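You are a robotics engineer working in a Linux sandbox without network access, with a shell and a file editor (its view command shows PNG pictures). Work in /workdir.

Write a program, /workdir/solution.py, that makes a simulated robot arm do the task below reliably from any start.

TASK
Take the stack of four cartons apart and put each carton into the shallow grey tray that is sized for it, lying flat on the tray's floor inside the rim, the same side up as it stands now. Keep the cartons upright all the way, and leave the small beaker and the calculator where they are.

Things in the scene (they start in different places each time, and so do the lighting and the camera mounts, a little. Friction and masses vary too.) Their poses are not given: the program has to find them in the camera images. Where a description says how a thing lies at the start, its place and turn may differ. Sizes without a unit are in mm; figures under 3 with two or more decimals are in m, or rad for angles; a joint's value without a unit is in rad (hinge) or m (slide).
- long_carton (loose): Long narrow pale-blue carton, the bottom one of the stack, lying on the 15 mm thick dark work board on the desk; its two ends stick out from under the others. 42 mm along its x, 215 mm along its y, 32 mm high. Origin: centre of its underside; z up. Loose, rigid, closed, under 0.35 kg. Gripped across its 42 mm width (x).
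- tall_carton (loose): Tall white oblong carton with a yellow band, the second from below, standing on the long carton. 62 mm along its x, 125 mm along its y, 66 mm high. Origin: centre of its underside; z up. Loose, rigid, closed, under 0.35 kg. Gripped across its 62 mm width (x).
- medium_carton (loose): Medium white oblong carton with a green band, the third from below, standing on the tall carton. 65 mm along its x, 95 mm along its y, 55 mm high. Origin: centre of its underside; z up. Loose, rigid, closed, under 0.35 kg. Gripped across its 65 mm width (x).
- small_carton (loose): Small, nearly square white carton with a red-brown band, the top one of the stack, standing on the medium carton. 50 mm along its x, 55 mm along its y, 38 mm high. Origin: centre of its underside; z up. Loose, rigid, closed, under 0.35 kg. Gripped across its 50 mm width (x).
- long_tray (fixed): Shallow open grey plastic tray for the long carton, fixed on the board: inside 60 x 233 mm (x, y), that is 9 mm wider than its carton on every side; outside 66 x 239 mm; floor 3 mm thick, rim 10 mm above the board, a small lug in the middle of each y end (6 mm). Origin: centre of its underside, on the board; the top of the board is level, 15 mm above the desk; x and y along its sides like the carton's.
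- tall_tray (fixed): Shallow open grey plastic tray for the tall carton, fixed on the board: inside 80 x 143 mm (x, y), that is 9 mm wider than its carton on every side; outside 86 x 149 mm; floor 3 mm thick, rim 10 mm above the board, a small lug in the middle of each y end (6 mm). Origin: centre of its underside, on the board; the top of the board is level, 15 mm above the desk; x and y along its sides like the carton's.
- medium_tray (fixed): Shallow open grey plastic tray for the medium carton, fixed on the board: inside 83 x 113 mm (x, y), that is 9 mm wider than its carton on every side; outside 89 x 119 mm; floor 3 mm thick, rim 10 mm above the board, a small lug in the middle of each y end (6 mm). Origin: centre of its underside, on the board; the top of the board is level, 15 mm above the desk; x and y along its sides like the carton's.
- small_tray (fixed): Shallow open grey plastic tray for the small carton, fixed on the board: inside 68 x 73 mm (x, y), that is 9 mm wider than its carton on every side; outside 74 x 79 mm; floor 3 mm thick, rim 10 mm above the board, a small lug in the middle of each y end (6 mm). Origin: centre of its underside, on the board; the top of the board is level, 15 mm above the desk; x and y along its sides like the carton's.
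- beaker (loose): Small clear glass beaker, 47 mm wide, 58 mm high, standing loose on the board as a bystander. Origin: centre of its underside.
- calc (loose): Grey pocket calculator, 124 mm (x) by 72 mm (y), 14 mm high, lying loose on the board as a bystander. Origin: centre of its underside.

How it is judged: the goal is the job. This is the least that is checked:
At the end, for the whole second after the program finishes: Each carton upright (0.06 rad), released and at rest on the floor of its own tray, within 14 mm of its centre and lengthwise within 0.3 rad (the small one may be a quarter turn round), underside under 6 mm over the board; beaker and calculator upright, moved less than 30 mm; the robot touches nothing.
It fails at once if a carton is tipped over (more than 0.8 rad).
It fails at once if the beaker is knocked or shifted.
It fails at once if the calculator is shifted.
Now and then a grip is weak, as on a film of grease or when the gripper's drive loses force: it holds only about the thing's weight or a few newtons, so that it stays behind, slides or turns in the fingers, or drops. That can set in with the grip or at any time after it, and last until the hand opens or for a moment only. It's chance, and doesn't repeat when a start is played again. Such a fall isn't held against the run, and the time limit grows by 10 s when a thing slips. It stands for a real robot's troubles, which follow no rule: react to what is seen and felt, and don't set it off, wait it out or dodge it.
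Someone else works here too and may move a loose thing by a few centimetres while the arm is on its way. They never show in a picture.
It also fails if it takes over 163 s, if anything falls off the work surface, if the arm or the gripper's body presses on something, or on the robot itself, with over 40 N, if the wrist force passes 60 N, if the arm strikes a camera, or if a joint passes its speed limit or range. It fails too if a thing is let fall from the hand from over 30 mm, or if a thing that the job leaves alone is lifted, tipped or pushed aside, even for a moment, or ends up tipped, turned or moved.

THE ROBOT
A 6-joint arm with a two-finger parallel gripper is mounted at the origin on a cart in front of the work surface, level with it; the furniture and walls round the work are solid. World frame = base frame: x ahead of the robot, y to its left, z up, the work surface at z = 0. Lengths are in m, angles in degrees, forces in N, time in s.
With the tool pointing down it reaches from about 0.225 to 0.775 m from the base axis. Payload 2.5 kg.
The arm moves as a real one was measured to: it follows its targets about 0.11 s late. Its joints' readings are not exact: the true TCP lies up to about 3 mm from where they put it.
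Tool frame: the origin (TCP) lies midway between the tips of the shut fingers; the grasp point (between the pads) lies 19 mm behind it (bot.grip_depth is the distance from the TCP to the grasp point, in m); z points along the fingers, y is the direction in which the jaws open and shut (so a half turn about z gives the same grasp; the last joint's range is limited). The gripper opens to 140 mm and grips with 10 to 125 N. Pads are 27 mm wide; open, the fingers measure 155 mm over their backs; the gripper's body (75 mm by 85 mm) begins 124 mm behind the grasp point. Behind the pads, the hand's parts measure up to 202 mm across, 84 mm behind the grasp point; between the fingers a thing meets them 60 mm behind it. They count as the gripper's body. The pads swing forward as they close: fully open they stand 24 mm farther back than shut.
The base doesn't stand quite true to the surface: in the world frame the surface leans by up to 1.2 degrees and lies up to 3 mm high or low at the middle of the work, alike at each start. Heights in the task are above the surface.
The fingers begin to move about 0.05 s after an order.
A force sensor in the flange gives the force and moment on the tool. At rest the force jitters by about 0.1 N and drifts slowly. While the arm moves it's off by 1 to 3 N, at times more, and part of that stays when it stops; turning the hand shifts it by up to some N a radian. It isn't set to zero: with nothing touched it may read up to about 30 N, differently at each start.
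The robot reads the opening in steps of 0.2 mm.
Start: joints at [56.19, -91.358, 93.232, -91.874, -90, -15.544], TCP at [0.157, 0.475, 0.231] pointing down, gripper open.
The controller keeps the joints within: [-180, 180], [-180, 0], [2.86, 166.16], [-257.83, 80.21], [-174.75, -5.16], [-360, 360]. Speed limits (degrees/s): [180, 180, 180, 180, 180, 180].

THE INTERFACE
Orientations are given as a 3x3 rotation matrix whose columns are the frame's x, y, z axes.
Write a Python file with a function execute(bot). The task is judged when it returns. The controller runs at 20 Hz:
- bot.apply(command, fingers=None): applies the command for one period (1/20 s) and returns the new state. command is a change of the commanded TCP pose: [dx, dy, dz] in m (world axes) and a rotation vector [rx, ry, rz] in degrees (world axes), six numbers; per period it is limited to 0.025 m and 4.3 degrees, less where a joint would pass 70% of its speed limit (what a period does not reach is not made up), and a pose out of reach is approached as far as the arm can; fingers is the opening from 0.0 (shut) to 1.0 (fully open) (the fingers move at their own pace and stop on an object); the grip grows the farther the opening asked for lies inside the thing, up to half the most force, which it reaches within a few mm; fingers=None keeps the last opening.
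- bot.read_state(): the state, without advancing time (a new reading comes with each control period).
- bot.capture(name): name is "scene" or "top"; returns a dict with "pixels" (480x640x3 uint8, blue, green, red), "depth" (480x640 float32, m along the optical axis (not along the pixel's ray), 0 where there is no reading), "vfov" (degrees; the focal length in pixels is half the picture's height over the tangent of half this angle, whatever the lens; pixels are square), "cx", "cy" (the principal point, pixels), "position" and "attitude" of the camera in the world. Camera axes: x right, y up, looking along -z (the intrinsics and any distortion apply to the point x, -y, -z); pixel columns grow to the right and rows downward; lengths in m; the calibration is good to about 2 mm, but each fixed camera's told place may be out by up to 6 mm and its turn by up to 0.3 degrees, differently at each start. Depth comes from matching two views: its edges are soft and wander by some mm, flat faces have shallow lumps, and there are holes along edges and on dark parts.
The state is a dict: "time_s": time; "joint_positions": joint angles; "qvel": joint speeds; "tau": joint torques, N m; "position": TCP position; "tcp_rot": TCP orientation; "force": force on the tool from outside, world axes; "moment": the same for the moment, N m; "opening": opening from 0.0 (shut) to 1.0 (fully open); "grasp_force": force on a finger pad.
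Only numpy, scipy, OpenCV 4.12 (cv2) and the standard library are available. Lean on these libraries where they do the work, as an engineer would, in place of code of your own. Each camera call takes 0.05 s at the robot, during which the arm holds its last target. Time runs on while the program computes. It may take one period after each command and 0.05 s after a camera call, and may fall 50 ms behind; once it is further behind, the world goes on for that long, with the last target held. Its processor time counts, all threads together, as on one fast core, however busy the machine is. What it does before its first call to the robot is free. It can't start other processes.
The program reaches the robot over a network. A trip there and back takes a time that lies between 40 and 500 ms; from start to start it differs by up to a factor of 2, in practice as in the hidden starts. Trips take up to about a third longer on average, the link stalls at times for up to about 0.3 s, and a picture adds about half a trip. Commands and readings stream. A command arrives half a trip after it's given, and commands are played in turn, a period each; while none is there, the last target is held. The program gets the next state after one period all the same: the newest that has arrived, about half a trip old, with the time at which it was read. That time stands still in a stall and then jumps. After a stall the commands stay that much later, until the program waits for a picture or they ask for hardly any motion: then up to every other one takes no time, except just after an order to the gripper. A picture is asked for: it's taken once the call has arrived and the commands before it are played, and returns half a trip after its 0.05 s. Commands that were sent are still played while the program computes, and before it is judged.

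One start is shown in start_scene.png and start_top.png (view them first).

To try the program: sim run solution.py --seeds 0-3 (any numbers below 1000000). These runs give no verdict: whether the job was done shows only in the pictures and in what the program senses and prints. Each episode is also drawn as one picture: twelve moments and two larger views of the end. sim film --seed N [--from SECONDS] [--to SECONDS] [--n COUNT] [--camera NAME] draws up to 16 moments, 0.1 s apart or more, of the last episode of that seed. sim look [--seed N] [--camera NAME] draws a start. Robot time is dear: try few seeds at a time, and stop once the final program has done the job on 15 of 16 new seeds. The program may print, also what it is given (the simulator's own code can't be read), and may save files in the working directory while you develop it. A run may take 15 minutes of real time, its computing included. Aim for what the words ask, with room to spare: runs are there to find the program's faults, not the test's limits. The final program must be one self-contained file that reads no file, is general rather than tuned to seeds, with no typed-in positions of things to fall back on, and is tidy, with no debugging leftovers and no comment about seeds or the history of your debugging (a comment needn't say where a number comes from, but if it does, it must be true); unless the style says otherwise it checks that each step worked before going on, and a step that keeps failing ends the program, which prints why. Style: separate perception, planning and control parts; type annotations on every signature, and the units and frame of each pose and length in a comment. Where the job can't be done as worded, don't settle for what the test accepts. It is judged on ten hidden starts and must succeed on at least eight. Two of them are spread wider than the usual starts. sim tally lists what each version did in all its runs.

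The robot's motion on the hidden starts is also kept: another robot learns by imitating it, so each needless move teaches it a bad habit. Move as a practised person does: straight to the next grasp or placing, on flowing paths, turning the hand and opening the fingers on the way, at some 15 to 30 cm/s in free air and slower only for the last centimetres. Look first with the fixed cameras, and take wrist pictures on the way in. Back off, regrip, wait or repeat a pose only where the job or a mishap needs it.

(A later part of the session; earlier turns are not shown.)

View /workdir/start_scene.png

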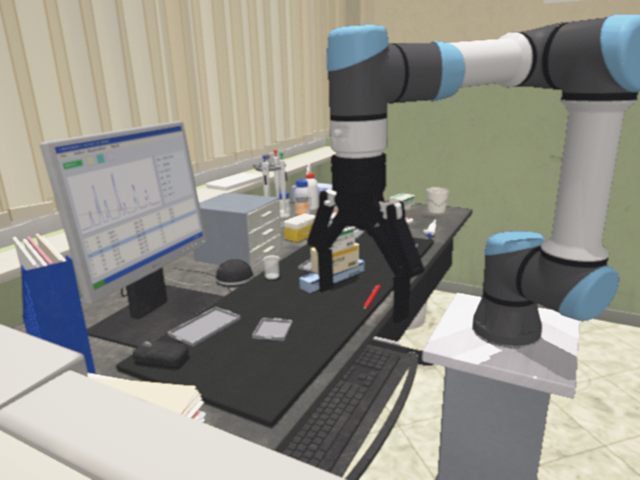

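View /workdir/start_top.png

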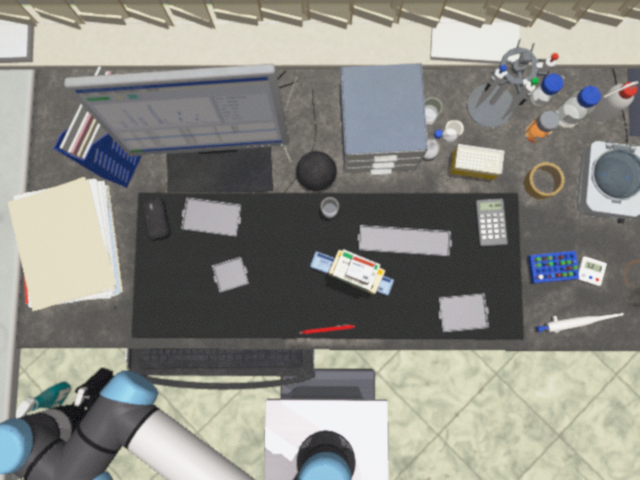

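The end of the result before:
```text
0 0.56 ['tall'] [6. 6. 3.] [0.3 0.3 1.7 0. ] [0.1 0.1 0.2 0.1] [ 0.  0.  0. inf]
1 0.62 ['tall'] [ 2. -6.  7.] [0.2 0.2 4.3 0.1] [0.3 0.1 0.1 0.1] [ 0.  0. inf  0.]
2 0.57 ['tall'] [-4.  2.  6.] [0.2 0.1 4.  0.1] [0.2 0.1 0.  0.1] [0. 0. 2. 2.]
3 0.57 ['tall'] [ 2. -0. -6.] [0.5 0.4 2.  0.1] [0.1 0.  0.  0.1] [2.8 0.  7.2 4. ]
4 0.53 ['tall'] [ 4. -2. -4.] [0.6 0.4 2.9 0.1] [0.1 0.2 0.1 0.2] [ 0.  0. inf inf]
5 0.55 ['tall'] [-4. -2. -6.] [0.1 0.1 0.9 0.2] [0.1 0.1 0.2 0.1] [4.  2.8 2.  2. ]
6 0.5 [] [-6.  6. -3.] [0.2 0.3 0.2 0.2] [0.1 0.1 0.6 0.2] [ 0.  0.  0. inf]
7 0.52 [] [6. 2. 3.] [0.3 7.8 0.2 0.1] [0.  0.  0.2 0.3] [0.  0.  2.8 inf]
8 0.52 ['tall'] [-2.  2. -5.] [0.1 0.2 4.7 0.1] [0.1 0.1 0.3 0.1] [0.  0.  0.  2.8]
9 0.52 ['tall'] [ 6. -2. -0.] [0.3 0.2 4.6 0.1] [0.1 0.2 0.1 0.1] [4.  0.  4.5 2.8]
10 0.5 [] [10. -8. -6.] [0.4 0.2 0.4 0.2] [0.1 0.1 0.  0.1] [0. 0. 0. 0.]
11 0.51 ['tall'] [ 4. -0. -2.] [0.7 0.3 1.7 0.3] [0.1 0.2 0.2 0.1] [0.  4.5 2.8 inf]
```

View /workdir/pics/a0.png

View /workdir/pics/a1.png

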